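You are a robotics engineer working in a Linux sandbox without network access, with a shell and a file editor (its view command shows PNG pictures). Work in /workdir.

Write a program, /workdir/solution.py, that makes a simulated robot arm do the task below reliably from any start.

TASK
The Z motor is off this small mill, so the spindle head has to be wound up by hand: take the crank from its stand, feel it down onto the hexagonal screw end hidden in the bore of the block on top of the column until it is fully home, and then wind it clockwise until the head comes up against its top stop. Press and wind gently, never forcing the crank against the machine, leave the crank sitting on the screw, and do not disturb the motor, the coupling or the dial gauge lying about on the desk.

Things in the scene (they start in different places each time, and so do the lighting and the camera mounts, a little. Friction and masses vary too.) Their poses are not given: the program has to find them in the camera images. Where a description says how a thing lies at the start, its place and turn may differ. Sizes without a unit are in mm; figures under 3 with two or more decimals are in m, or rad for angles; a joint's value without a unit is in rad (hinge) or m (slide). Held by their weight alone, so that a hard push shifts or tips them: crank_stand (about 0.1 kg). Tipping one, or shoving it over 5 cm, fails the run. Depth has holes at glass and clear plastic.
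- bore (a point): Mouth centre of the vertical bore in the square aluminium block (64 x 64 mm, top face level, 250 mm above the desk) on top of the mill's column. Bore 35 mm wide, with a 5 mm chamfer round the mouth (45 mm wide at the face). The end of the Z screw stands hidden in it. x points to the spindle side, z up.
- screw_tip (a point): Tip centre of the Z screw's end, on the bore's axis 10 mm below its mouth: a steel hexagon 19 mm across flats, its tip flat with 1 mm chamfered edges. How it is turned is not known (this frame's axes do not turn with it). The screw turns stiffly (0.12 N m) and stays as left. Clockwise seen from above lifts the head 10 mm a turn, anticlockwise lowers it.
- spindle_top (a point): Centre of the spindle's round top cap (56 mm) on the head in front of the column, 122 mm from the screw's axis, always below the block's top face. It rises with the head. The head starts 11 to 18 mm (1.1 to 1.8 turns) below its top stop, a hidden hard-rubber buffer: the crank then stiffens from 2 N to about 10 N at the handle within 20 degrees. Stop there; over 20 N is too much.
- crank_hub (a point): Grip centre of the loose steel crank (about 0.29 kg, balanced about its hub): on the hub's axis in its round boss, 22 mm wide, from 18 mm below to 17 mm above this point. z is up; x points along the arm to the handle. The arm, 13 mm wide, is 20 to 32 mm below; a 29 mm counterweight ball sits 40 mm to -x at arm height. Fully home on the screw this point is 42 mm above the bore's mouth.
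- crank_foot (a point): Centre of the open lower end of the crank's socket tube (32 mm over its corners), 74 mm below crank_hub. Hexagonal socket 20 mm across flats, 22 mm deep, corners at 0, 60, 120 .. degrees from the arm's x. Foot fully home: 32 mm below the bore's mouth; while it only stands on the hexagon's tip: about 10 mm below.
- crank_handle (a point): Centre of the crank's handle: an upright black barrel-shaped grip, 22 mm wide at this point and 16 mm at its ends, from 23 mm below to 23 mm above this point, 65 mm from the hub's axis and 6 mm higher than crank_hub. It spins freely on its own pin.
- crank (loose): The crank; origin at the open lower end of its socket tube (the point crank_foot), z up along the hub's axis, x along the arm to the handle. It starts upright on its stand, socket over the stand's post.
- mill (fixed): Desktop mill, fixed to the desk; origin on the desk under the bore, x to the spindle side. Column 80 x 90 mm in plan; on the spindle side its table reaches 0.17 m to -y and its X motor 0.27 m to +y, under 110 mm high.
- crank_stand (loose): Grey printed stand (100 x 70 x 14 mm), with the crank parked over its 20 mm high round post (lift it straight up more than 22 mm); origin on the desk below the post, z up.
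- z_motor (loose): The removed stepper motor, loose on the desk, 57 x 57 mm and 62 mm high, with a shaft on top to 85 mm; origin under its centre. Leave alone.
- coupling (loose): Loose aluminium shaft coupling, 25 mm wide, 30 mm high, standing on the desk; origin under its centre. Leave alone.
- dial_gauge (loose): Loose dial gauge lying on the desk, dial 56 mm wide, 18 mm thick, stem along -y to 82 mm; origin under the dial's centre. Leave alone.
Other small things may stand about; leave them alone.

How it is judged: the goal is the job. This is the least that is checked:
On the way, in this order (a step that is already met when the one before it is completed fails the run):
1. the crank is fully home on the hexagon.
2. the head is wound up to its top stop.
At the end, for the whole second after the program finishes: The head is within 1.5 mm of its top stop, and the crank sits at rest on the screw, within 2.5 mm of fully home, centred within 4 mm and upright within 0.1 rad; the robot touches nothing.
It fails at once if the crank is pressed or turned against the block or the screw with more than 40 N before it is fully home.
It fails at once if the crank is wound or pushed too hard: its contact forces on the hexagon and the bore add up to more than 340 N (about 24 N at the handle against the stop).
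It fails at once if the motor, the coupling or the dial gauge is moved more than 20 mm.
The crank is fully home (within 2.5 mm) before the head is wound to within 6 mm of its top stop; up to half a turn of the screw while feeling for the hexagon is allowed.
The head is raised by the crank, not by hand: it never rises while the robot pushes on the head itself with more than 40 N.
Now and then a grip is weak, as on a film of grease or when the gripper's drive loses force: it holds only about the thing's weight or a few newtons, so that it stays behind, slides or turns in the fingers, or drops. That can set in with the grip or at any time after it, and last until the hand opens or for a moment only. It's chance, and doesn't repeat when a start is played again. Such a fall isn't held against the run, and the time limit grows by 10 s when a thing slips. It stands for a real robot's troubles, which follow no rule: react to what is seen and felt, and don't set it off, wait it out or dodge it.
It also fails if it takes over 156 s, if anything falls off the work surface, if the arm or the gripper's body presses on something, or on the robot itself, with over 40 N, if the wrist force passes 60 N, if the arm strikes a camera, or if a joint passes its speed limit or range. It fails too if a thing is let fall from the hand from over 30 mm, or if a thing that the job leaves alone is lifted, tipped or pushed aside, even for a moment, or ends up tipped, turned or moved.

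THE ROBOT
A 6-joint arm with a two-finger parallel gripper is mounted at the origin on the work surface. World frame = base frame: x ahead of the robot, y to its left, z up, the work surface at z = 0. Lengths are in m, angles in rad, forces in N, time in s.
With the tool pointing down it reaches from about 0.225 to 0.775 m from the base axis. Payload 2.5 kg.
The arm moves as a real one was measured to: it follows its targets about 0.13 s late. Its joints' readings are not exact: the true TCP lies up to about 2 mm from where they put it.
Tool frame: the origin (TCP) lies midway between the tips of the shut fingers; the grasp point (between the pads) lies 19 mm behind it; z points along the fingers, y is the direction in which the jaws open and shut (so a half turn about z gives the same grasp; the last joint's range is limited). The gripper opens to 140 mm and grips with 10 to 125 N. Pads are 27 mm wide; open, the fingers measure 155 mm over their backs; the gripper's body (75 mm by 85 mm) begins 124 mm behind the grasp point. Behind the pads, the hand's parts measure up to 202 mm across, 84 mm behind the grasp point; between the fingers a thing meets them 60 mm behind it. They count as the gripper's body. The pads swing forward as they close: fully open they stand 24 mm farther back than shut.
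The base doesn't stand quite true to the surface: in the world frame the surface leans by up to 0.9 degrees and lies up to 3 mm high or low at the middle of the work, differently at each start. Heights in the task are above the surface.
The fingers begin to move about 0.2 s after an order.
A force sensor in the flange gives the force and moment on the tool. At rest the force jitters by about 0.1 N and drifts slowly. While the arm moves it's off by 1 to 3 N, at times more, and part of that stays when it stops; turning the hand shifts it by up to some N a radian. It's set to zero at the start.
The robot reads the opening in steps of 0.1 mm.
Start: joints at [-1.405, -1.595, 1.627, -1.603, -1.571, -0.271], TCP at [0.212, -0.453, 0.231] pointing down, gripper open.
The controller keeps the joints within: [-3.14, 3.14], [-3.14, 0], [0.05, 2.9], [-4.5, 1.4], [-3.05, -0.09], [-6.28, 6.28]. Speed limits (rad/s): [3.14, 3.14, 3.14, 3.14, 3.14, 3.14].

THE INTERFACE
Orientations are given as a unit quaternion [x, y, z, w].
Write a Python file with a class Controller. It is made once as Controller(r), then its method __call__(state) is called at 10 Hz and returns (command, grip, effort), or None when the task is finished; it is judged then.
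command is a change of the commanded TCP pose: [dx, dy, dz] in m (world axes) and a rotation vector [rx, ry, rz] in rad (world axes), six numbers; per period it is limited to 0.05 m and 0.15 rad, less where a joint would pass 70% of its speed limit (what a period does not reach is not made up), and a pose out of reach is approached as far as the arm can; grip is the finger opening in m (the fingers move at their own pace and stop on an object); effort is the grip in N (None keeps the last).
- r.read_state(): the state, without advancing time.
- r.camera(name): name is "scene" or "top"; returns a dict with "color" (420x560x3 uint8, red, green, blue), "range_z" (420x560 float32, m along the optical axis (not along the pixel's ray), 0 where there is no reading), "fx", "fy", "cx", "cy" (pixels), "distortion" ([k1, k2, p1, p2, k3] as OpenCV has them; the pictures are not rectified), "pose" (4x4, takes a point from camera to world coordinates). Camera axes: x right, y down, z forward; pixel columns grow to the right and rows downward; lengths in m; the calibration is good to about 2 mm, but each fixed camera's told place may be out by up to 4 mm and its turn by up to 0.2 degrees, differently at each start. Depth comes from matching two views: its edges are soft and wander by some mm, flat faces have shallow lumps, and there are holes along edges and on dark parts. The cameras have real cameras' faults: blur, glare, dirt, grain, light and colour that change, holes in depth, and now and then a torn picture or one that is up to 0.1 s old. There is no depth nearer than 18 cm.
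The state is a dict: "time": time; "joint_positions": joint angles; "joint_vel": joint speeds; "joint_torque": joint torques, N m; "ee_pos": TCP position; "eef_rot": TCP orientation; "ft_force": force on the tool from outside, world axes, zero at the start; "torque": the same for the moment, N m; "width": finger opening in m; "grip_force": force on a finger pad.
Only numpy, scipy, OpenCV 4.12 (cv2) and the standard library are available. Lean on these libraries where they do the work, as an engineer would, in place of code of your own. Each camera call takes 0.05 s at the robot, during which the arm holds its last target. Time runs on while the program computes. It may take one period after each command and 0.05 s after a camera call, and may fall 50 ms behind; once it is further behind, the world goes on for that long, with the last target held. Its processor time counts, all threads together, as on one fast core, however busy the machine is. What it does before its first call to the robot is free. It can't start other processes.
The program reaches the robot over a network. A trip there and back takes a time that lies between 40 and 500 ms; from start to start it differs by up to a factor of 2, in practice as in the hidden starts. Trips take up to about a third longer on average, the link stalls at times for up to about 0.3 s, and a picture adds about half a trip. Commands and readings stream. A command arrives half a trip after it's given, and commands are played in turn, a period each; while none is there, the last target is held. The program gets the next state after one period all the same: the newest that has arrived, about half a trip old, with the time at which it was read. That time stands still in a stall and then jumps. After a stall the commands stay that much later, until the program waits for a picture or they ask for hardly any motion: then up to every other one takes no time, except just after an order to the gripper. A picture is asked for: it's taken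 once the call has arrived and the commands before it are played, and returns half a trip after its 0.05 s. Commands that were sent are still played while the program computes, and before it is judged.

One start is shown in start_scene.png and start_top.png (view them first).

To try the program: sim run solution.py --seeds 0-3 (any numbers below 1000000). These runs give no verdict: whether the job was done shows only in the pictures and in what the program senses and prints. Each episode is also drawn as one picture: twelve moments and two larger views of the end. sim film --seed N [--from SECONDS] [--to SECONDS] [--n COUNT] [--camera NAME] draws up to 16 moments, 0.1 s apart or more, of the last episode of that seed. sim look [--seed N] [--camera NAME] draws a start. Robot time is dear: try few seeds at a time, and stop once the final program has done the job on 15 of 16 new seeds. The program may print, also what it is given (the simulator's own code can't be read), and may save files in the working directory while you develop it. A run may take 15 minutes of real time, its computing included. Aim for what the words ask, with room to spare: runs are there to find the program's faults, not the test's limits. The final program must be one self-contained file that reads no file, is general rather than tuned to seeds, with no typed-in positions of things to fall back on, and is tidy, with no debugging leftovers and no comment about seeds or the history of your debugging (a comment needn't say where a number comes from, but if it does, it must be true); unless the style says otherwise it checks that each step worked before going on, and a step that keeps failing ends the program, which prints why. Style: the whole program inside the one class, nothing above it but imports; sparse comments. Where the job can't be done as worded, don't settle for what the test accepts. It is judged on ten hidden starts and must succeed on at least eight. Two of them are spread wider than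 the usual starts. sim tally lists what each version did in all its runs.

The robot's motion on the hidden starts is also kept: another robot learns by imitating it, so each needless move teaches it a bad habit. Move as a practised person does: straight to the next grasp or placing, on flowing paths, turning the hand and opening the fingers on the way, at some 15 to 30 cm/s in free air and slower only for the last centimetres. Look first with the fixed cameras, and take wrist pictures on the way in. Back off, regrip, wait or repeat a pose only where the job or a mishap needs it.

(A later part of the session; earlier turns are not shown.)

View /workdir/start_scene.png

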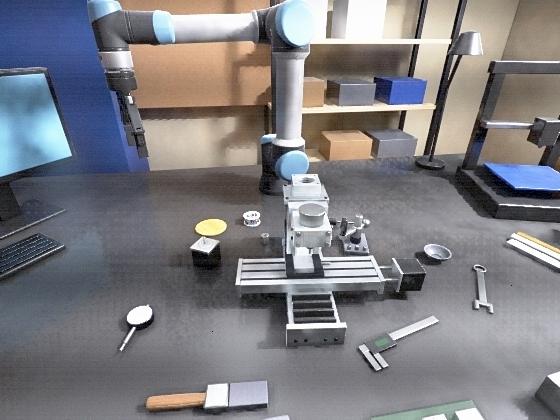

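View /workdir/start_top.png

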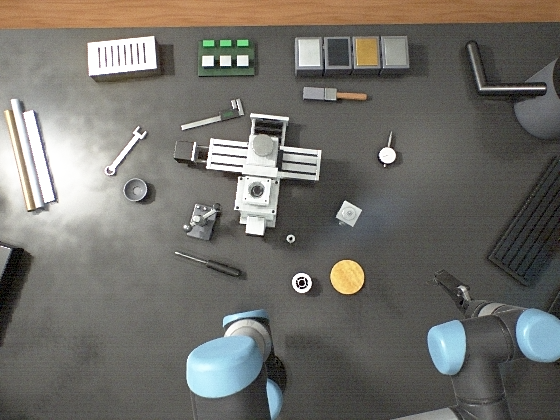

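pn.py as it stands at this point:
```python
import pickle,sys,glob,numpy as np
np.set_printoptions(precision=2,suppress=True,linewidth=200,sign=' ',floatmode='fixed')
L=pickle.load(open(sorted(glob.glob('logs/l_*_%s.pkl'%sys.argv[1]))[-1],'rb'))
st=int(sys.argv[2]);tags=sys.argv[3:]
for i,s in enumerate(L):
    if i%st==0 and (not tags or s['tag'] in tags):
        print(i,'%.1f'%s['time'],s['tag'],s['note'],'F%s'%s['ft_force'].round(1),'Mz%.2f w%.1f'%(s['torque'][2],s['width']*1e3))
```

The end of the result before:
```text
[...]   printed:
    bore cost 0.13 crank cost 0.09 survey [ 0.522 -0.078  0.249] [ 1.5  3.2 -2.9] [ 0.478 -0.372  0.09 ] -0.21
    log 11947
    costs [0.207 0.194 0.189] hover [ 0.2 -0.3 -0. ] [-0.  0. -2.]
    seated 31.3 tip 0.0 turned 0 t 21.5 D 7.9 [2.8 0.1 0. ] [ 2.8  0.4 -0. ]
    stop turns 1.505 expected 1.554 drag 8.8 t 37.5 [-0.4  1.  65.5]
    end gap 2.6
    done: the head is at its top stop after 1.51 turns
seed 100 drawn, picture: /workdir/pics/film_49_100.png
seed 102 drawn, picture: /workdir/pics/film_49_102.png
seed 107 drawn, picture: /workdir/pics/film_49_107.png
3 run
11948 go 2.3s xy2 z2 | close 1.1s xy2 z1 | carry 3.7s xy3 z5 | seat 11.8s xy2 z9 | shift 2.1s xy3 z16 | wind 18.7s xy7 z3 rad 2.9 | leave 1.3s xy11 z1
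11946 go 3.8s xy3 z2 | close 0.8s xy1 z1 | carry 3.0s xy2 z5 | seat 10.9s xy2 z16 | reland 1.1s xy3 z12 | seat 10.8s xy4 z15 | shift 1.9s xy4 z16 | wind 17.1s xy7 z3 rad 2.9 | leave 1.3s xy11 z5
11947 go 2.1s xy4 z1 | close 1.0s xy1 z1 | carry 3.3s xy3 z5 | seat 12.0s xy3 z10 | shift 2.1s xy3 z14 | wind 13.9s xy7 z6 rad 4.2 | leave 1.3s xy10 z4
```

```bash
cd /workdir && python3 pn.py 11946 2 seat reland | cut -c1-170; python3 pn.py 11948 4 seat | cut -c1-170
```

```text
76 9.8 seat sunk -25.8 depth -24.0 turned 0 yaw 41.1 f [ 0.   0.1 -0.1] tw -0.00 ax [0. 0.] D 6.4 F[ 0.50  0.80 -2.70] Mz-0.00 w18.5
78 10.0 seat sunk -25.8 depth -14.3 turned 0 yaw 41.1 f [ 0.   0.1 -0.1] tw 0.00 ax [0. 0.] D 6.4 F[ 0.80  0.50 -2.70] Mz0.00 w18.5
80 10.2 seat sunk -25.8 depth -7.5 turned 0 yaw 41.1 f [0.  0.1 0.3] tw -0.00 ax [0. 0.] D 6.4 F[ 0.40  0.50 -2.20] Mz-0.00 w18.5
82 10.4 seat sunk -22.1 depth -4.2 turned 0 yaw 41.1 f [0.  0.1 0.2] tw 0.01 ax [0. 0.] D 6.4 F[ 0.40  0.30 -2.30] Mz0.01 w18.5
84 10.6 seat sunk -13.3 depth -2.6 turned 0 yaw 41.1 f [0.  0.1 0. ] tw 0.00 ax [0. 0.] D 6.4 F[ 0.80  0.30 -2.40] Mz0.00 w18.5
86 10.8 seat sunk -7.9 depth -1.5 turned 0 yaw 41.1 f [ 0.   0.1 -0.4] tw -0.00 ax [0. 0.] D 6.4 F[ 0.90  0.10 -2.70] Mz-0.00 w18.5
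88 11.0 seat sunk -4.2 depth -1.0 turned 0 yaw 41.1 f [0.  0.1 0.3] tw -0.00 ax [0. 0.] D 6.4 F[ 0.30  0.90 -2.10] Mz-0.00 w18.5
90 11.2 seat sunk -2.5 depth -0.0 turned 0 yaw 41.1 f [-0.   0.1  0.7] tw 0.00 ax [0. 0.] D 6.4 F[ 0.70  1.10 -1.60] Mz0.00 w18.5
92 11.4 seat sunk -1.5 depth 1.0 turned 0 yaw 41.1 f [0.  0.1 0.1] tw 0.00 ax [0. 0.] D 6.4 F[ 0.50  0.40 -2.00] Mz0.00 w18.5
94 11.6 seat sunk -0.9 depth 2.0 turned 0 yaw 41.1 f [-0.   0.1 -0.1] tw -0.00 ax [0. 0.] D 6.4 F[ 0.60  0.80 -2.30] Mz-0.00 w18.5
96 11.7 seat sunk -0.2 depth 3.0 turned 0 yaw 41.1 f [0.  0.1 0.3] tw -0.00 ax [0. 0.] D 6.4 F[ 0.40  0.90 -1.80] Mz0.00 w18.5
98 12.0 seat sunk 1.1 depth 3.8 turned 0 yaw 41.1 f [ 0.   0.1 -0.2] tw 0.00 ax [0. 0.] D 6.4 F[ 0.40  0.50 -2.30] Mz0.00 w18.5
100 12.2 seat sunk 1.7 depth 4.8 turned 0 yaw 41.1 f [ 0.   0.1 -0.1] tw -0.00 ax [0. 0.] D 6.4 F[ 0.20  0.00 -2.20] Mz-0.00 w18.5
102 12.4 seat sunk 2.7 depth 5.8 turned 0 yaw 41.1 f [ 0.   0.1 -0.5] tw -0.00 ax [0. 0.] D 6.4 F[ 0.60  0.10 -2.60] Mz0.00 w18.5
104 12.6 seat sunk 3.4 depth 6.8 turned 0 yaw 41.1 f [0.  0.1 0.1] tw 0.00 ax [0. 0.] D 6.4 F[-0.00  0.40 -2.10] Mz0.00 w18.5
106 12.8 seat sunk 4.3 depth 7.8 turned 0 yaw 41.1 f [0.  0.1 0.1] tw -0.01 ax [0. 0.] D 6.4 F[-0.20  0.10 -2.10] Mz-0.01 w18.5
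108 13.0 seat sunk 5.5 depth 8.8 turned 0 yaw 41.1 f [ 0.   0.1 -0.1] tw -0.00 ax [0. 0.] D 6.4 F[ 0.10  0.30 -2.20] Mz-0.00 w18.5
110 13.2 seat sunk 6.5 depth 9.0 turned 0 yaw 41.1 f [-0.   0.1  0. ] tw 0.00 ax [0. 0.] D 6.4 F[ 0.20  0.80 -2.20] Mz0.00 w18.5
112 13.4 seat sunk 7.4 depth 9.3 turned 0 yaw 41.1 f [ 0.   0.1 -0.5] tw 0.00 ax [0. 0.] D 6.4 F[ 0.10  0.50 -2.60] Mz0.00 w18.5
114 13.6 seat sunk 8.4 depth 9.9 turned 0 yaw 41.1 f [ 0.   0.1 -0.2] tw 0.00 ax [0. 0.] D 6.4 F[-0.30  0.80 -2.40] Mz-0.00 w18.5
116 13.8 seat sunk 9.0 depth 10.5 turned 0 yaw 41.1 f [-0.   0.1 -0.2] tw 0.00 ax [0. 0.] D 6.4 F[-0.50  0.80 -2.30] Mz0.00 w18.5
118 14.0 seat sunk 9.4 depth 11.0 turned 0 yaw 41.1 f [-0.   0.1  0.7] tw 0.00 ax [0. 0.] D 6.4 F[ 0.20  0.70 -1.40] Mz0.00 w18.5
120 14.2 seat sunk 9.8 depth 11.5 turned 0 yaw 41.1 f [-0.3  0.3  2.4] tw 0.00 ax [-0.  0.] D 6.4 F[-0.10  0.80  0.20] Mz0.00 w18.5
122 14.4 seat sunk 10.2 depth 11.5 turned 0 yaw 41.1 f [-0.4  0.4  5.6] tw 0.01 ax [-0.  0.] D 6.4 F[-0.40  0.90  3.40] Mz0.01 w18.5
124 14.6 seat sunk 10.6 depth 11.5 turned 0 yaw 41.1 f [-1.   0.8  9.9] tw 0.00 ax [-0.1  0.1] D 6.4 F[-0.70  1.40  7.80] Mz0.01 w18.5
126 14.8 seat sunk 11.1 depth 11.8 turned 0 yaw 41.2 f [ 1.  -1.2  5.1] tw 0.02 ax [-0.  0.] D 6.4 F[ 1.30 -0.70  3.00] Mz0.02 w18.5
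128 15.0 seat sunk 11.2 depth 12.4 turned 0 yaw 41.5 f [ 1.  -1.2  5.1] tw 0.03 ax [ 0.  -0.1] D 6.4 F[ 1.20 -0.60  3.00] Mz0.02 w18.5
130 15.2 seat sunk 11.2 depth 12.5 turned 0 yaw 41.8 f [ 1.1 -1.4  4.8] tw 0.03 ax [ 0.1 -0.2] D 6.4 F[ 1.40 -1.20  2.70] Mz0.02 w18.5
132 15.4 seat sunk 11.4 depth 12.5 turned 0 yaw 41.9 f [ 0.5 -0.9  7.8] tw 0.02 ax [ 0.2 -0.3] D 6.4 F[ 0.80 -0.90  5.60] Mz0.02 w18.5
134 15.6 seat sunk 11.8 depth 12.5 turned 2 yaw 40.3 f [ 0.  -0.6 10.3] tw 0.01 ax [ 0.2 -0.3] D 6.4 F[ 0.30 -0.50  8.20] Mz0.01 w18.5
136 15.8 seat sunk 11.9 depth 12.5 turned 5 yaw 37.2 f [-0.3 -0.3 10.3] tw 0.02 ax [ 0.2 -0.3] D 6.4 F[ 0.20 -0.10  8.20] Mz0.02 w18.5
138 16.0 seat sunk 11.9 depth 12.5 turned 8 yaw 34.0 f [-0.5 -0.1 10.7] tw -0.00 ax [ 0.2 -0.3] D 6.4 F[ 0.40  0.40  8.50] Mz-0.00 w18.5
140 16.1 seat sunk 11.9 depth 12.5 turned 11 yaw 30.8 f [-0.4  0.  10.4] tw 0.07 ax [ 0.2 -0.3] D 6.4 F[-0.10 -0.00  8.20] Mz0.07 w18.5
142 16.4 seat sunk 12.1 depth 12.8 turned 11 yaw 31.7 f [ 0.3 -0.3  8.2] tw 0.15 ax [ 0.2 -0.3] D 6.4 F[ 1.10  0.20  6.00] Mz0.15 w18.5
144 16.6 seat sunk 12.2 depth 13.2 turned 11 yaw 32.7 f [ 0.8 -0.4  6.1] tw 0.18 ax [ 0.2 -0.3] D 6.4 F[ 1.50  0.30  4.00] Mz0.18 w18.5
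146 16.8 seat sunk 12.3 depth 13.5 turned 11 yaw 33.6 f [ 1.  -0.5  5. ] tw 0.16 ax [ 0.3 -0.4] D 6.4 F[ 1.50 -0.20  2.80] Mz0.16 w18.5
148 17.0 seat sunk 12.4 depth 13.5 turned 11 yaw 34.5 f [ 0.4 -0.1  8.1] tw 0.11 ax [ 0.3 -0.4] D 6.4 F[ 0.80 -0.00  6.00] Mz0.10 w18.5
150 17.2 seat sunk 12.5 depth 13.5 turned 11 yaw 35.1 f [-0.5  0.5 12.6] tw 0.03 ax [ 0.3 -0.4] D 6.4 F[-0.20  0.60 10.40] Mz0.03 w18.5
152 17.4 seat sunk 12.6 depth 13.0 turned 11 yaw 34.8 f [-1.1  0.8 15.1] tw -0.04 ax [ 0.2 -0.3] D 6.4 F[-0.30  1.30 12.90] Mz-0.04 w18.5
154 17.6 seat sunk 12.6 depth 13.1 turned 11 yaw 33.9 f [-1.3  0.9 14.8] tw -0.10 ax [ 0.1 -0.2] D 6.4 F[-0.90  1.50 12.70] Mz-0.10 w18.5
156 17.8 seat sunk 12.6 depth 13.1 turned 11 yaw 33.0 f [-1.   0.5 13. ] tw -0.11 ax [ 0.  -0.2] D 6.4 F[  0.00   0.90  10.90] Mz-0.11 w18.5
158 18.0 seat sunk 12.5 depth 13.2 turned 11 yaw 32.1 f [-0.2  0.1  9.8] tw -0.07 ax [ 0.  -0.2] D 6.4 F[ 0.10  0.20  7.60] Mz-0.07 w18.5
160 18.2 seat sunk 12.5 depth 13.2 turned 13 yaw 30.2 f [ 0.2 -0.1  9.8] tw 0.01 ax [ 0.  -0.2] D 6.4 F[ 0.20  0.00  7.60] Mz0.01 w18.5
162 18.4 seat sunk 12.5 depth 13.2 turned 16 yaw 27.0 f [ 0.4 -0.2 10.7] tw 0.07 ax [ 0.  -0.2] D 6.4 F[ 0.40  0.10  8.60] Mz0.07 w18.5
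164 18.6 seat sunk 12.5 depth 13.2 turned 16 yaw 27.9 f [ 0.5 -0.2 11.2] tw 0.15 ax [ 0.  -0.2] D 6.4 F[ 0.80 -0.30  9.00] Mz0.14 w18.5
166 18.8 seat sunk 12.6 depth 13.3 turned 16 yaw 28.8 f [ 0.8 -0.4  9.2] tw 0.17 ax [ 0.1 -0.2] D 6.4 F[ 1.70  0.50  7.00] Mz0.16 w18.5
168 19.0 seat sunk 12.7 depth 13.5 turned 16 yaw 29.7 f [ 1.1 -0.6  7.5] tw 0.15 ax [ 0.2 -0.3] D 6.4 F[ 1.40 -0.30  5.30] Mz0.14 w18.5
170 19.2 seat sunk 12.7 depth 13.5 turned 16 yaw 30.6 f [ 0.9 -0.6  7.5] tw 0.09 ax [ 0.2 -0.3] D 6.4 F[ 1.70 -0.50  5.30] Mz0.09 w18.5
172 19.4 seat sunk 12.8 depth 13.5 turned 16 yaw 31.2 f [ 0.5 -0.3  9.1] tw 0.02 ax [ 0.3 -0.3] D 6.4 F[ 1.00 -0.10  6.90] Mz0.02 w18.5
174 19.6 seat sunk 12.8 depth 13.5 turned 16 yaw 30.6 f [-0.2  0.1 11.2] tw -0.07 ax [ 0.3 -0.3] D 6.4 F[ 0.60  0.80  9.00] Mz-0.07 w18.5
176 19.8 seat sunk 12.8 depth 13.5 turned 16 yaw 29.7 f [-0.5  0.3 11.2] tw -0.10 ax [ 0.3 -0.3] D 6.4 F[-0.20  0.90  9.10] Mz-0.10 w18.5
178 20.0 seat sunk 12.8 depth 13.5 turned 16 yaw 28.8 f [-0.6  0.4 12.1] tw -0.11 ax [ 0.2 -0.3] D 6.4 F[ 0.10  0.80  9.90] Mz-0.10 w18.5
180 20.2 seat sunk 12.8 depth 13.5 turned 16 yaw 27.9 f [-0.5  0.4 11.8] tw -0.06 ax [ 0.2 -0.3] D 6.4 F[-0.00  0.50  9.60] Mz-0.06 w18.5
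182 20.4 seat sunk 12.8 depth 13.5 turned 19 yaw 24.7 f [-0.3  0.3 12. ] tw 0.03 ax [ 0.2 -0.3] D 6.4 F[ 0.10  0.50  9.80] Mz0.03 w18.5
184 20.6 seat sunk 12.8 depth 13.5 turned 21 yaw 23.6 f [-0.1  0.2 11.8] tw 0.10 ax [ 0.2 -0.3] D 6.4 F[-0.20  0.50  9.60] Mz0.10 w18.5
186 20.8 reland  F[ 0.10  0.30  8.10] Mz0.13 w18.5
188 21.0 reland  F[ 1.20 -0.30  5.70] Mz0.11 w18.5
190 21.2 reland  F[  3.10  -1.00 -10.40] Mz0.09 w18.5
192 21.4 reland  F[ 0.20  0.50 -3.30] Mz-0.00 w18.5
194 21.6 reland  F[ 1.30  0.30 -2.00] Mz-0.00 w18.5
196 22.4 seat sunk -25.8 depth -24.0 turned 0 yaw 24.4 f [-0.  -0.  -0.1] tw -0.00 ax [0. 0.] D 6.4 F[ 1.00  0.60 -3.00] Mz-0.01 w18.5
198 22.6 seat sunk -25.8 depth -14.3 turned 0 yaw 24.4 f [-0.   0.  -0.2] tw -0.00 ax [0. 0.] D 6.4 F[ 0.70  0.70 -3.10] Mz-0.00 w18.5
200 22.8 seat sunk -25.8 depth -7.5 turned 0 yaw 24.4 f [-0.  -0.   0.1] tw -0.00 ax [0. 0.] D 6.4 F[ 0.20  0.40 -2.80] Mz-0.00 w18.5
202 23.0 seat sunk -22.7 depth -4.2 turned 0 yaw 24.4 f [0.  0.  0.7] tw 0.00 ax [0. 0.] D 6.4 F[ 0.30  0.50 -2.20] Mz-0.00 w18.5
204 23.2 seat sunk -12.9 depth -2.6 turned 0 yaw 24.4 f [-0.  -0.   0.9] tw 0.00 ax [0. 0.] D 6.4 F[ 0.30  0.10 -1.90] Mz0.00 w18.5
206 23.4 seat sunk -7.2 depth -1.5 turned 0 yaw 24.4 f [-0.  -0.   0.7] tw -0.00 ax [0. 0.] D 6.4 F[ 0.40 -0.10 -2.00] Mz-0.00 w18.5
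208 23.6 seat sunk -3.9 depth -1.0 turned 0 yaw 24.4 f [-0. -0.  0.] tw -0.00 ax [0. 0.] D 6.4 F[ 0.30  0.10 -2.50] Mz-0.01 w18.5
210 23.8 seat sunk -2.4 depth -0.0 turned 0 yaw 24.4 f [-0.  -0.   0.2] tw 0.00 ax [0. 0.] D 6.4 F[ 0.30  0.20 -2.40] Mz-0.00 w18.5
212 24.0 seat sunk -1.6 depth 1.0 turned 0 yaw 24.4 f [ 0.  -0.  -0.1] tw -0.00 ax [0. 0.] D 6.4 F[ 0.40  0.20 -2.60] Mz-0.00 w18.5
214 24.2 seat sunk -1.1 depth 2.0 turned 0 yaw 24.4 f [-0.  -0.  -0.1] tw -0.00 ax [0. 0.] D 6.4 F[ 0.60  0.60 -2.60] Mz-0.01 w18.5
216 24.4 seat sunk 0.0 depth 3.0 turned 0 yaw 24.4 f [-0.  -0.1  0.4] tw 0.00 ax [0. 0.] D 6.4 F[ 0.60  0.80 -2.10] Mz0.00 w18.5
218 24.6 seat sunk 1.2 depth 4.1 turned 0 yaw 24.4 f [-0.  -0.1  0.7] tw 0.01 ax [0. 0.] D 6.4 F[ 0.30 -0.20 -1.70] Mz0.01 w18.5
220 24.8 seat sunk 2.1 depth 5.1 turned 0 yaw 24.4 f [-0.  -0.1 -0.2] tw -0.00 ax [0. 0.] D 6.4 F[ 1.00 -0.00 -2.50] Mz-0.00 w18.5
222 25.0 seat sunk 3.1 depth 6.1 turned 0 yaw 24.4 f [-0.  -0.1  0. ] tw -0.00 ax [0. 0.] D 6.4 F[ 0.20 -0.00 -2.30] Mz-0.00 w18.5
224 25.2 seat sunk 4.2 depth 7.1 turned 0 yaw 24.4 f [-0.  -0.2 -0. ] tw 0.00 ax [0. 0.] D 6.4 F[ 0.30  0.50 -2.30] Mz0.00 w18.5
226 25.4 seat sunk 5.2 depth 8.1 turned 0 yaw 24.4 f [-0.  -0.2 -0.1] tw -0.00 ax [0. 0.] D 6.4 F[ 0.10  0.40 -2.40] Mz-0.00 w18.5
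228 25.6 seat sunk 6.2 depth 9.0 turned 0 yaw 24.4 f [-0.  -0.2  0.3] tw -0.01 ax [0. 0.] D 6.4 F[ 0.20  0.40 -2.10] Mz-0.01 w18.5
230 25.8 seat sunk 7.3 depth 9.3 turned 0 yaw 24.4 f [-0.1 -0.2  0.2] tw -0.00 ax [0. 0.] D 6.4 F[ 0.40  0.40 -2.10] Mz-0.00 w18.5
232 26.0 seat sunk 8.2 depth 9.9 turned 0 yaw 24.4 f [-0.  -0.3  0.1] tw -0.00 ax [0. 0.] D 6.4 F[ 0.40  0.30 -2.20] Mz-0.00 w18.5
234 26.2 seat sunk 9.0 depth 10.5 turned 0 yaw 24.4 f [-0.  -0.3 -0.2] tw -0.00 ax [-0. -0.] D 6.4 F[ 0.20 -0.10 -2.50] Mz-0.00 w18.5
236 26.4 seat sunk 9.4 depth 11.0 turned 0 yaw 24.4 f [-0.1 -0.2  0.7] tw -0.00 ax [-0. -0.] D 6.4 F[ 0.40  0.10 -1.60] Mz-0.00 w18.5
238 26.6 seat sunk 9.7 depth 11.2 turned 0 yaw 24.4 f [-0.4  0.1  3.5] tw -0.00 ax [-0.  0.] D 6.4 F[ 0.20  0.20  1.20] Mz0.00 w18.5
240 26.8 seat sunk 10.1 depth 11.2 turned 0 yaw 24.4 f [-0.9  0.6  8.5] tw -0.01 ax [-0.1  0. ] D 6.4 F[-0.30  1.00  6.20] Mz-0.01 w18.5
242 26.9 seat sunk 10.3 depth 11.2 turned 2 yaw 22.8 f [-1.2  0.9 11.1] tw -0.02 ax [-0.2  0.1] D 6.4 F[-1.10  1.20  8.80] Mz-0.01 w18.5
244 27.2 seat sunk 10.5 depth 11.2 turned 5 yaw 19.6 f [-1.6  1.2 13.8] tw -0.02 ax [-0.3  0.2] D 6.4 F[-1.20  1.60 11.50] Mz-0.02 w18.5
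246 27.4 seat sunk 10.5 depth 11.2 turned 8 yaw 16.4 f [-1.5  1.1 13.7] tw -0.02 ax [-0.4  0.3] D 6.4 F[-1.40  1.60 11.40] Mz-0.02 w18.5
248 27.6 seat sunk 10.5 depth 11.2 turned 11 yaw 13.3 f [-0.7  0.8 13. ] tw 0.01 ax [-0.5  0.4] D 6.4 F[  0.30   1.20  10.70] Mz0.01 w18.5
250 27.8 seat sunk 10.5 depth 11.2 turned 14 yaw 10.1 f [ 0.8 -0.1 11.2] tw 0.03 ax [-0.5  0.4] D 6.4 F[ 0.80  0.90  8.80] Mz0.03 w18.5
252 28.0 seat sunk 10.5 depth 11.2 turned 17 yaw 6.9 f [ 1.4 -0.5 11.4] tw 0.04 ax [-0.3  0.3] D 6.4 F[ 2.40  0.50  9.10] Mz0.03 w18.5
254 28.2 seat sunk 11.0 depth 11.5 turned 19 yaw 5.3 f [ 1.6 -3.6  1.1] tw -0.01 ax [-0.2  0.1] D 6.4 F[ 1.20 -2.80 -1.20] Mz-0.01 w18.5
256 28.4 seat sunk 11.2 depth 12.1 turned 19 yaw 5.3 f [ 1.7 -3.3  0.8] tw 0.00 ax [-0.  -0.2] D 6.4 F[ 1.90 -2.40 -1.50] Mz0.00 w18.5
258 28.6 seat sunk 11.3 depth 12.7 turned 19 yaw 5.3 f [ 1.6 -2.7  0.6] tw 0.01 ax [ 0.1 -0.5] D 6.4 F[ 1.70 -2.50 -1.70] Mz0.01 w18.5
260 28.8 seat sunk 11.6 depth 13.3 turned 19 yaw 5.3 f [ 0.7 -2.1  0.9] tw 0.01 ax [ 0.2 -0.7] D 6.4 F[ 0.70 -2.00 -1.40] Mz0.01 w18.5
262 29.0 seat sunk 12.1 depth 13.9 turned 19 yaw 5.3 f [ 0.4 -1.5  1. ] tw 0.00 ax [ 0.2 -0.8] D 6.4 F[ 1.10 -1.90 -1.30] Mz0.00 w18.5
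264 29.2 seat sunk 12.8 depth 14.4 turned 19 yaw 5.3 f [ 0.2 -0.7  0.5] tw 0.00 ax [ 0.3 -0.9] D 6.4 F[ 1.10 -0.50 -1.90] Mz0.00 w18.5
266 29.4 seat sunk 13.3 depth 15.8 turned 19 yaw 5.3 f [ 0.  -0.2  0.2] tw -0.00 ax [ 0.3 -0.9] D 6.4 F[ 0.50 -0.30 -2.10] Mz-0.00 w18.5
268 29.6 seat sunk 13.9 depth 17.1 turned 19 yaw 5.3 f [-0.  -0.  -0.5] tw -0.00 ax [ 0.3 -0.9] D 6.4 F[ 0.70  0.30 -2.90] Mz-0.00 w18.5
270 29.8 seat sunk 14.7 depth 18.4 turned 19 yaw 5.3 f [-0.  -0.  -0.1] tw 0.00 ax [ 0.3 -0.9] D 6.4 F[ 1.30  0.40 -2.40] Mz0.00 w18.5
272 30.0 seat sunk 15.8 depth 19.7 turned 19 yaw 5.3 f [-0.   0.  -0.2] tw -0.00 ax [ 0.3 -0.9] D 6.4 F[ 1.00 -0.00 -2.50] Mz-0.00 w18.5
274 30.2 seat sunk 17.2 depth 21.0 turned 19 yaw 5.3 f [-0.   0.  -0.6] tw -0.00 ax [ 0.3 -0.9] D 6.4 F[ 1.10  0.10 -2.90] Mz-0.00 w18.5
276 30.4 seat sunk 18.3 depth 22.3 turned 19 yaw 5.3 f [-0.   0.  -0.6] tw -0.00 ax [ 0.3 -0.9] D 6.4 F[ 0.30  0.30 -2.90] Mz-0.01 w18.5
278 30.6 seat sunk 19.8 depth 23.6 turned 19 yaw 5.3 f [-0.   0.   0.2] tw 0.00 ax [ 0.3 -0.9] D 6.4 F[ 0.80  0.40 -2.10] Mz0.00 w18.5
280 30.8 seat sunk 21.1 depth 24.9 turned 19 yaw 5.3 f [-0.   0.   0.2] tw -0.00 ax [ 0.3 -0.9] D 6.4 F[ 0.30  0.30 -2.20] Mz-0.00 w18.5
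282 31.0 seat sunk 22.4 depth 26.2 turned 19 yaw 5.3 f [-0.  0. -0.] tw 0.00 ax [ 0.3 -0.9] D 6.4 F[ 0.80 -0.10 -2.30] Mz0.00 w18.5
284 31.2 seat sunk 23.8 depth 27.5 turned 19 yaw 5.3 f [-0. -0. -0.] tw 0.00 ax [ 0.3 -0.9] D 6.4 F[ 0.60 -0.10 -2.40] Mz-0.00 w18.5
286 31.4 seat sunk 25.1 depth 28.9 turned 19 yaw 5.3 f [-0.  0. -0.] tw 0.01 ax [ 0.3 -0.9] D 6.4 F[ 0.80  0.10 -2.30] Mz0.01 w18.5
288 31.6 seat sunk 26.4 depth 30.2 turned 19 yaw 5.3 f [-0.   0.  -0.2] tw -0.00 ax [ 0.3 -0.9] D 6.4 F[ 1.10  0.10 -2.50] Mz-0.00 w18.5
290 31.8 seat sunk 27.6 depth 31.0 turned 19 yaw 5.3 f [-0.  0. -0.] tw -0.00 ax [ 0.3 -0.9] D 6.4 F[-0.00  0.10 -2.30] Mz-0.00 w18.5
292 32.0 seat sunk 29.0 depth 31.0 turned 19 yaw 5.3 f [-0.  -0.   0.2] tw 0.00 ax [ 0.3 -0.9] D 6.4 F[ 0.60  0.10 -2.10] Mz0.00 w18.5
294 32.2 seat sunk 30.3 depth 31.2 turned 19 yaw 5.3 f [-0.  -0.  -0.1] tw 0.00 ax [ 0.3 -0.9] D 6.4 F[ 0.50 -0.20 -2.40] Mz0.00 w18.5
296 32.4 seat sunk 31.1 depth 31.6 turned 19 yaw 5.3 f [ 0.  -0.  -0.2] tw -0.00 ax [ 0.3 -0.9] D 6.4 F[ 0.50 -0.00 -2.50] Mz-0.00 w18.5
298 32.6 seat sunk 31.1 depth 31.9 turned 19 yaw 5.3 f [-0.1  0.  -0. ] tw 0.00 ax [ 0.3 -0.9] D 6.4 F[-0.20 -0.10 -2.40] Mz0.00 w18.5
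300 32.8 seat sunk 31.2 depth 32.3 turned 19 yaw 5.3 f [-0.5  0.2  2.8] tw -0.01 ax [ 0.2 -0.9] D 6.4 F[ 0.20  0.30  0.40] Mz-0.00 w18.5
302 33.0 seat sunk 31.3 depth 32.3 turned 19 yaw 5.3 f [-1.2  0.6  7.3] tw 0.01 ax [ 0.2 -0.8] D 6.4 F[-0.80  0.90  5.00] Mz0.01 w18.5
72 10.5 seat sunk -25.7 depth -20.0 turned 0 yaw 85.4 f [ 0.  -0.1  0. ] tw 0.00 ax [0. 0.] D 8.1 F[-1.50 -0.30 -2.90] Mz0.01 w18.5
76 10.9 seat sunk -25.7 depth -5.6 turned 0 yaw 85.4 f [-0.  -0.1 -0.2] tw 0.00 ax [0. 0.] D 8.1 F[-1.40 -0.00 -3.00] Mz0.01 w18.5
80 11.3 seat sunk -18.3 depth -2.1 turned 0 yaw 85.4 f [ 0.1 -0.1  0.1] tw 0.00 ax [0. 0.] D 8.1 F[-0.70  0.60 -2.70] Mz0.01 w18.5
84 11.7 seat sunk -5.7 depth -1.7 turned 0 yaw 85.4 f [-0.  -0.1 -1. ] tw -0.00 ax [0. 0.] D 8.1 F[-1.60  0.80 -3.70] Mz0.00 w18.5
88 12.1 seat sunk -1.6 depth -0.1 turned 0 yaw 85.4 f [ 0.  -0.1  0.1] tw 0.00 ax [0. 0.] D 8.1 F[-1.20 -0.20 -2.80] Mz0.01 w18.5
92 12.5 seat sunk -1.2 depth 1.6 turned 0 yaw 85.4 f [ 0.  -0.1  0.1] tw 0.00 ax [0. 0.] D 8.1 F[-1.10  0.10 -2.70] Mz0.01 w18.5
96 12.9 seat sunk 0.4 depth 3.2 turned 0 yaw 85.4 f [-0.  -0.1 -0.3] tw -0.00 ax [0. 0.] D 8.1 F[-1.60  0.00 -3.10] Mz0.00 w18.5
100 13.2 seat sunk 1.7 depth 4.9 turned 0 yaw 85.4 f [ 0.  -0.1  0.3] tw 0.00 ax [0. 0.] D 8.1 F[-1.50  0.10 -2.40] Mz0.00 w18.5
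104 13.7 seat sunk 3.5 depth 6.5 turned 0 yaw 85.4 f [-0.  -0.1  0.5] tw 0.01 ax [0. 0.] D 8.1 F[-1.40  0.10 -2.20] Mz0.01 w18.5
108 14.1 seat sunk 5.1 depth 8.1 turned 0 yaw 85.4 f [-0.  -0.1  0. ] tw 0.01 ax [0. 0.] D 8.1 F[-1.00  0.20 -2.50] Mz0.01 w18.5
112 14.5 seat sunk 6.8 depth 9.0 turned 0 yaw 85.4 f [-0.  -0.1 -0. ] tw 0.01 ax [0. 0.] D 8.1 F[-1.50 -0.50 -2.60] Mz0.01 w18.5
116 14.9 seat sunk 8.4 depth 9.9 turned 0 yaw 85.4 f [ 0.  -0.1  0.1] tw 0.00 ax [0. 0.] D 8.1 F[-1.50  0.30 -2.40] Mz0.01 w18.5
120 15.3 seat sunk 9.3 depth 10.9 turned 0 yaw 85.4 f [-0.  -0.1 -0.2] tw 0.00 ax [0. 0.] D 8.1 F[-1.70  0.30 -2.80] Mz0.01 w18.5
124 15.7 seat sunk 10.2 depth 11.8 turned 0 yaw 85.4 f [ 0.  -0.1  0. ] tw -0.01 ax [0. 0.] D 8.1 F[-1.40  0.10 -2.50] Mz0.00 w18.5
128 16.1 seat sunk 11.1 depth 12.7 turned 0 yaw 85.4 f [0.3 0.4 0.4] tw 0.01 ax [0. 0.] D 8.1 F[-1.00  0.70 -2.10] Mz0.01 w18.5
132 16.5 seat sunk 12.0 depth 13.7 turned 0 yaw 85.4 f [0.4 0.6 0.8] tw -0.00 ax [0.1 0.1] D 8.1 F[-0.70  0.80 -1.70] Mz0.00 w18.5
136 16.9 seat sunk 12.9 depth 15.8 turned 0 yaw 85.4 f [0.5 0.6 0.9] tw 0.01 ax [0.1 0.1] D 8.1 F[-0.30  0.80 -1.70] Mz0.01 w18.5
140 17.3 seat sunk 14.0 depth 17.9 turned 0 yaw 85.4 f [0.4 0.6 0.5] tw 0.00 ax [0.2 0.2] D 8.1 F[-0.50  0.90 -2.00] Mz0.01 w18.5
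144 17.7 seat sunk 15.8 depth 20.0 turned 0 yaw 85.4 f [0.3 0.6 1. ] tw 0.01 ax [0.2 0.3] D 8.1 F[-0.40  0.90 -1.50] Mz0.01 w18.5
148 18.1 seat sunk 18.1 depth 22.1 turned 0 yaw 85.4 f [0.2 0.5 0.8] tw 0.00 ax [0.2 0.4] D 8.1 F[-0.80  0.90 -1.70] Mz0.01 w18.5
152 18.5 seat sunk 20.3 depth 24.2 turned 0 yaw 85.4 f [0.1 0.4 0.5] tw 0.01 ax [0.2 0.4] D 8.1 F[-1.00  0.50 -2.00] Mz0.01 w18.5
156 18.9 seat sunk 22.3 depth 26.3 turned 0 yaw 85.4 f [0.1 0.3 0.4] tw -0.00 ax [0.2 0.4] D 8.1 F[-1.20  0.40 -2.20] Mz0.00 w18.5
160 19.2 seat sunk 24.1 depth 28.4 turned 0 yaw 85.4 f [ 0.1  0.3 -0. ] tw -0.00 ax [0.2 0.4] D 8.1 F[-0.70  0.70 -2.60] Mz0.00 w18.5
164 19.7 seat sunk 26.5 depth 30.4 turned 0 yaw 85.4 f [0.1 0.3 0.7] tw -0.01 ax [0.3 0.4] D 8.1 F[-1.00  1.00 -1.80] Mz-0.00 w18.5
168 20.1 seat sunk 28.6 depth 30.5 turned 0 yaw 85.4 f [0.1 0.3 0.5] tw 0.01 ax [0.3 0.4] D 8.1 F[-1.20  0.80 -2.00] Mz0.01 w18.5
172 20.5 seat sunk 30.5 depth 30.9 turned 0 yaw 85.4 f [0.2 0.3 0.2] tw -0.00 ax [0.3 0.4] D 8.1 F[-1.30  0.80 -2.30] Mz0.00 w18.5
176 20.9 seat sunk 30.7 depth 31.5 turned 0 yaw 85.4 f [0.1 0.3 0.4] tw 0.00 ax [0.3 0.4] D 8.1 F[-1.40  0.90 -2.20] Mz0.01 w18.5
180 21.3 seat sunk 31.1 depth 32.1 turned 0 yaw 85.4 f [0.1 0.3 0.4] tw -0.00 ax [0.3 0.4] D 8.1 F[-1.40  0.80 -2.20] Mz0.00 w18.5
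184 21.7 seat sunk 31.6 depth 32.7 turned 0 yaw 85.4 f [-0.3  0.3  1.8] tw 0.00 ax [0.3 0.5] D 8.1 F[-1.40  1.10 -0.70] Mz0.01 w18.5
188 22.1 seat sunk 31.7 depth 32.7 turned 0 yaw 85.4 f [-1.8  0.6  9.1] tw -0.00 ax [0.1 0.5] D 8.1 F[-2.70  1.40  6.50] Mz-0.00 w18.5
```

```bash
cd /workdir && grep -n "DBG\|seed\|tag\b\|note\b" solution.py; python3 -m pyflakes solution.py 2>&1 | head; grep -n "print" solution.py; sim run solution.py --seeds 200-207
```

```text
56:                    print(f"done: the head is at its top stop after {self.wound / 2 / np.pi:.2f} turns")
59:                    print("looking again:", why)
61:            print("stopped: too many mishaps")
63:            print("stopped:", why)
177:            print("landing the crank again: it has stuck or slipped")
412:            print("gripping again: the grip is weak")
seed 200: ran (49.72 s, 0.05 s of it while the program computed)
  peaks (forces smoothed over 0.04 s; joint_speed as a share of its limit): {'wrist_N': 11.93, 'joint_speed': 0.21}
  printed:
    done: the head is at its top stop after 1.53 turns
seed 201: ran (67.83 s, 0.05 s of it while the program computed)
  peaks (forces smoothed over 0.04 s; joint_speed as a share of its limit): {'wrist_N': 13.3, 'joint_speed': 0.25}
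  printed:
    landing the crank again: it has stuck or slipped
    done: the head is at its top stop after 1.32 turns
seed 202: ran (39.93 s, 0.07 s of it while the program computed)
  peaks (forces smoothed over 0.04 s; joint_speed as a share of its limit): {'wrist_N': 13.57, 'joint_speed': 0.27}
  printed:
    done: the head is at its top stop after 1.53 turns
seed 203: ran (56.77 s, 0.07 s of it while the program computed)
  peaks (forces smoothed over 0.04 s; joint_speed as a share of its limit): {'wrist_N': 16.42, 'joint_speed': 0.21}
  printed:
    landing the crank again: it has stuck or slipped
    done: the head is at its top stop after 1.85 turns
seed 204: ran (44.56 s, 0.08 s of it while the program computed)
  peaks (forces smoothed over 0.04 s; joint_speed as a share of its limit): {'wrist_N': 12.87, 'joint_speed': 0.26}
  printed:
    done: the head is at its top stop after 1.72 turns
seed 205: ran (43.97 s, 0.07 s of it while the program computed)
  peaks (forces smoothed over 0.04 s; joint_speed as a share of its limit): {'wrist_N': 12.2, 'joint_speed': 0.21}
  printed:
    done: the head is at its top stop after 1.69 turns
seed 206: ran (36.55 s)
  peaks (forces smoothed over 0.04 s; joint_speed as a share of its limit): {'wrist_N': 11.64, 'joint_speed': 0.48}
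  printed:
    done: the head is at its top stop after 1.44 turns
seed 207: ran (40.34 s, 0.07 s of it while the program computed)
  peaks (forces smoothed over 0.04 s; joint_speed as a share of its limit): {'wrist_N': 10.52, 'joint_speed': 0.28}
  printed:
    done: the head is at its top stop after 1.31 turns
seed 200 drawn, picture: /workdir/pics/film_57_200.png
seed 201 drawn, picture: /workdir/pics/film_57_201.png
seed 202 drawn, picture: /workdir/pics/film_57_202.png
seed 203 drawn, picture: /workdir/pics/film_57_203.png
seed 204 drawn, picture: /workdir/pics/film_57_204.png
seed 205 drawn, picture: /workdir/pics/film_57_205.png
seed 206 drawn, picture: /workdir/pics/film_57_206.png
seed 207 drawn, picture: /workdir/pics/film_57_207.png
8 run
```

View /workdir/pics/film_57_201.png

View /workdir/pics/film_57_203.png

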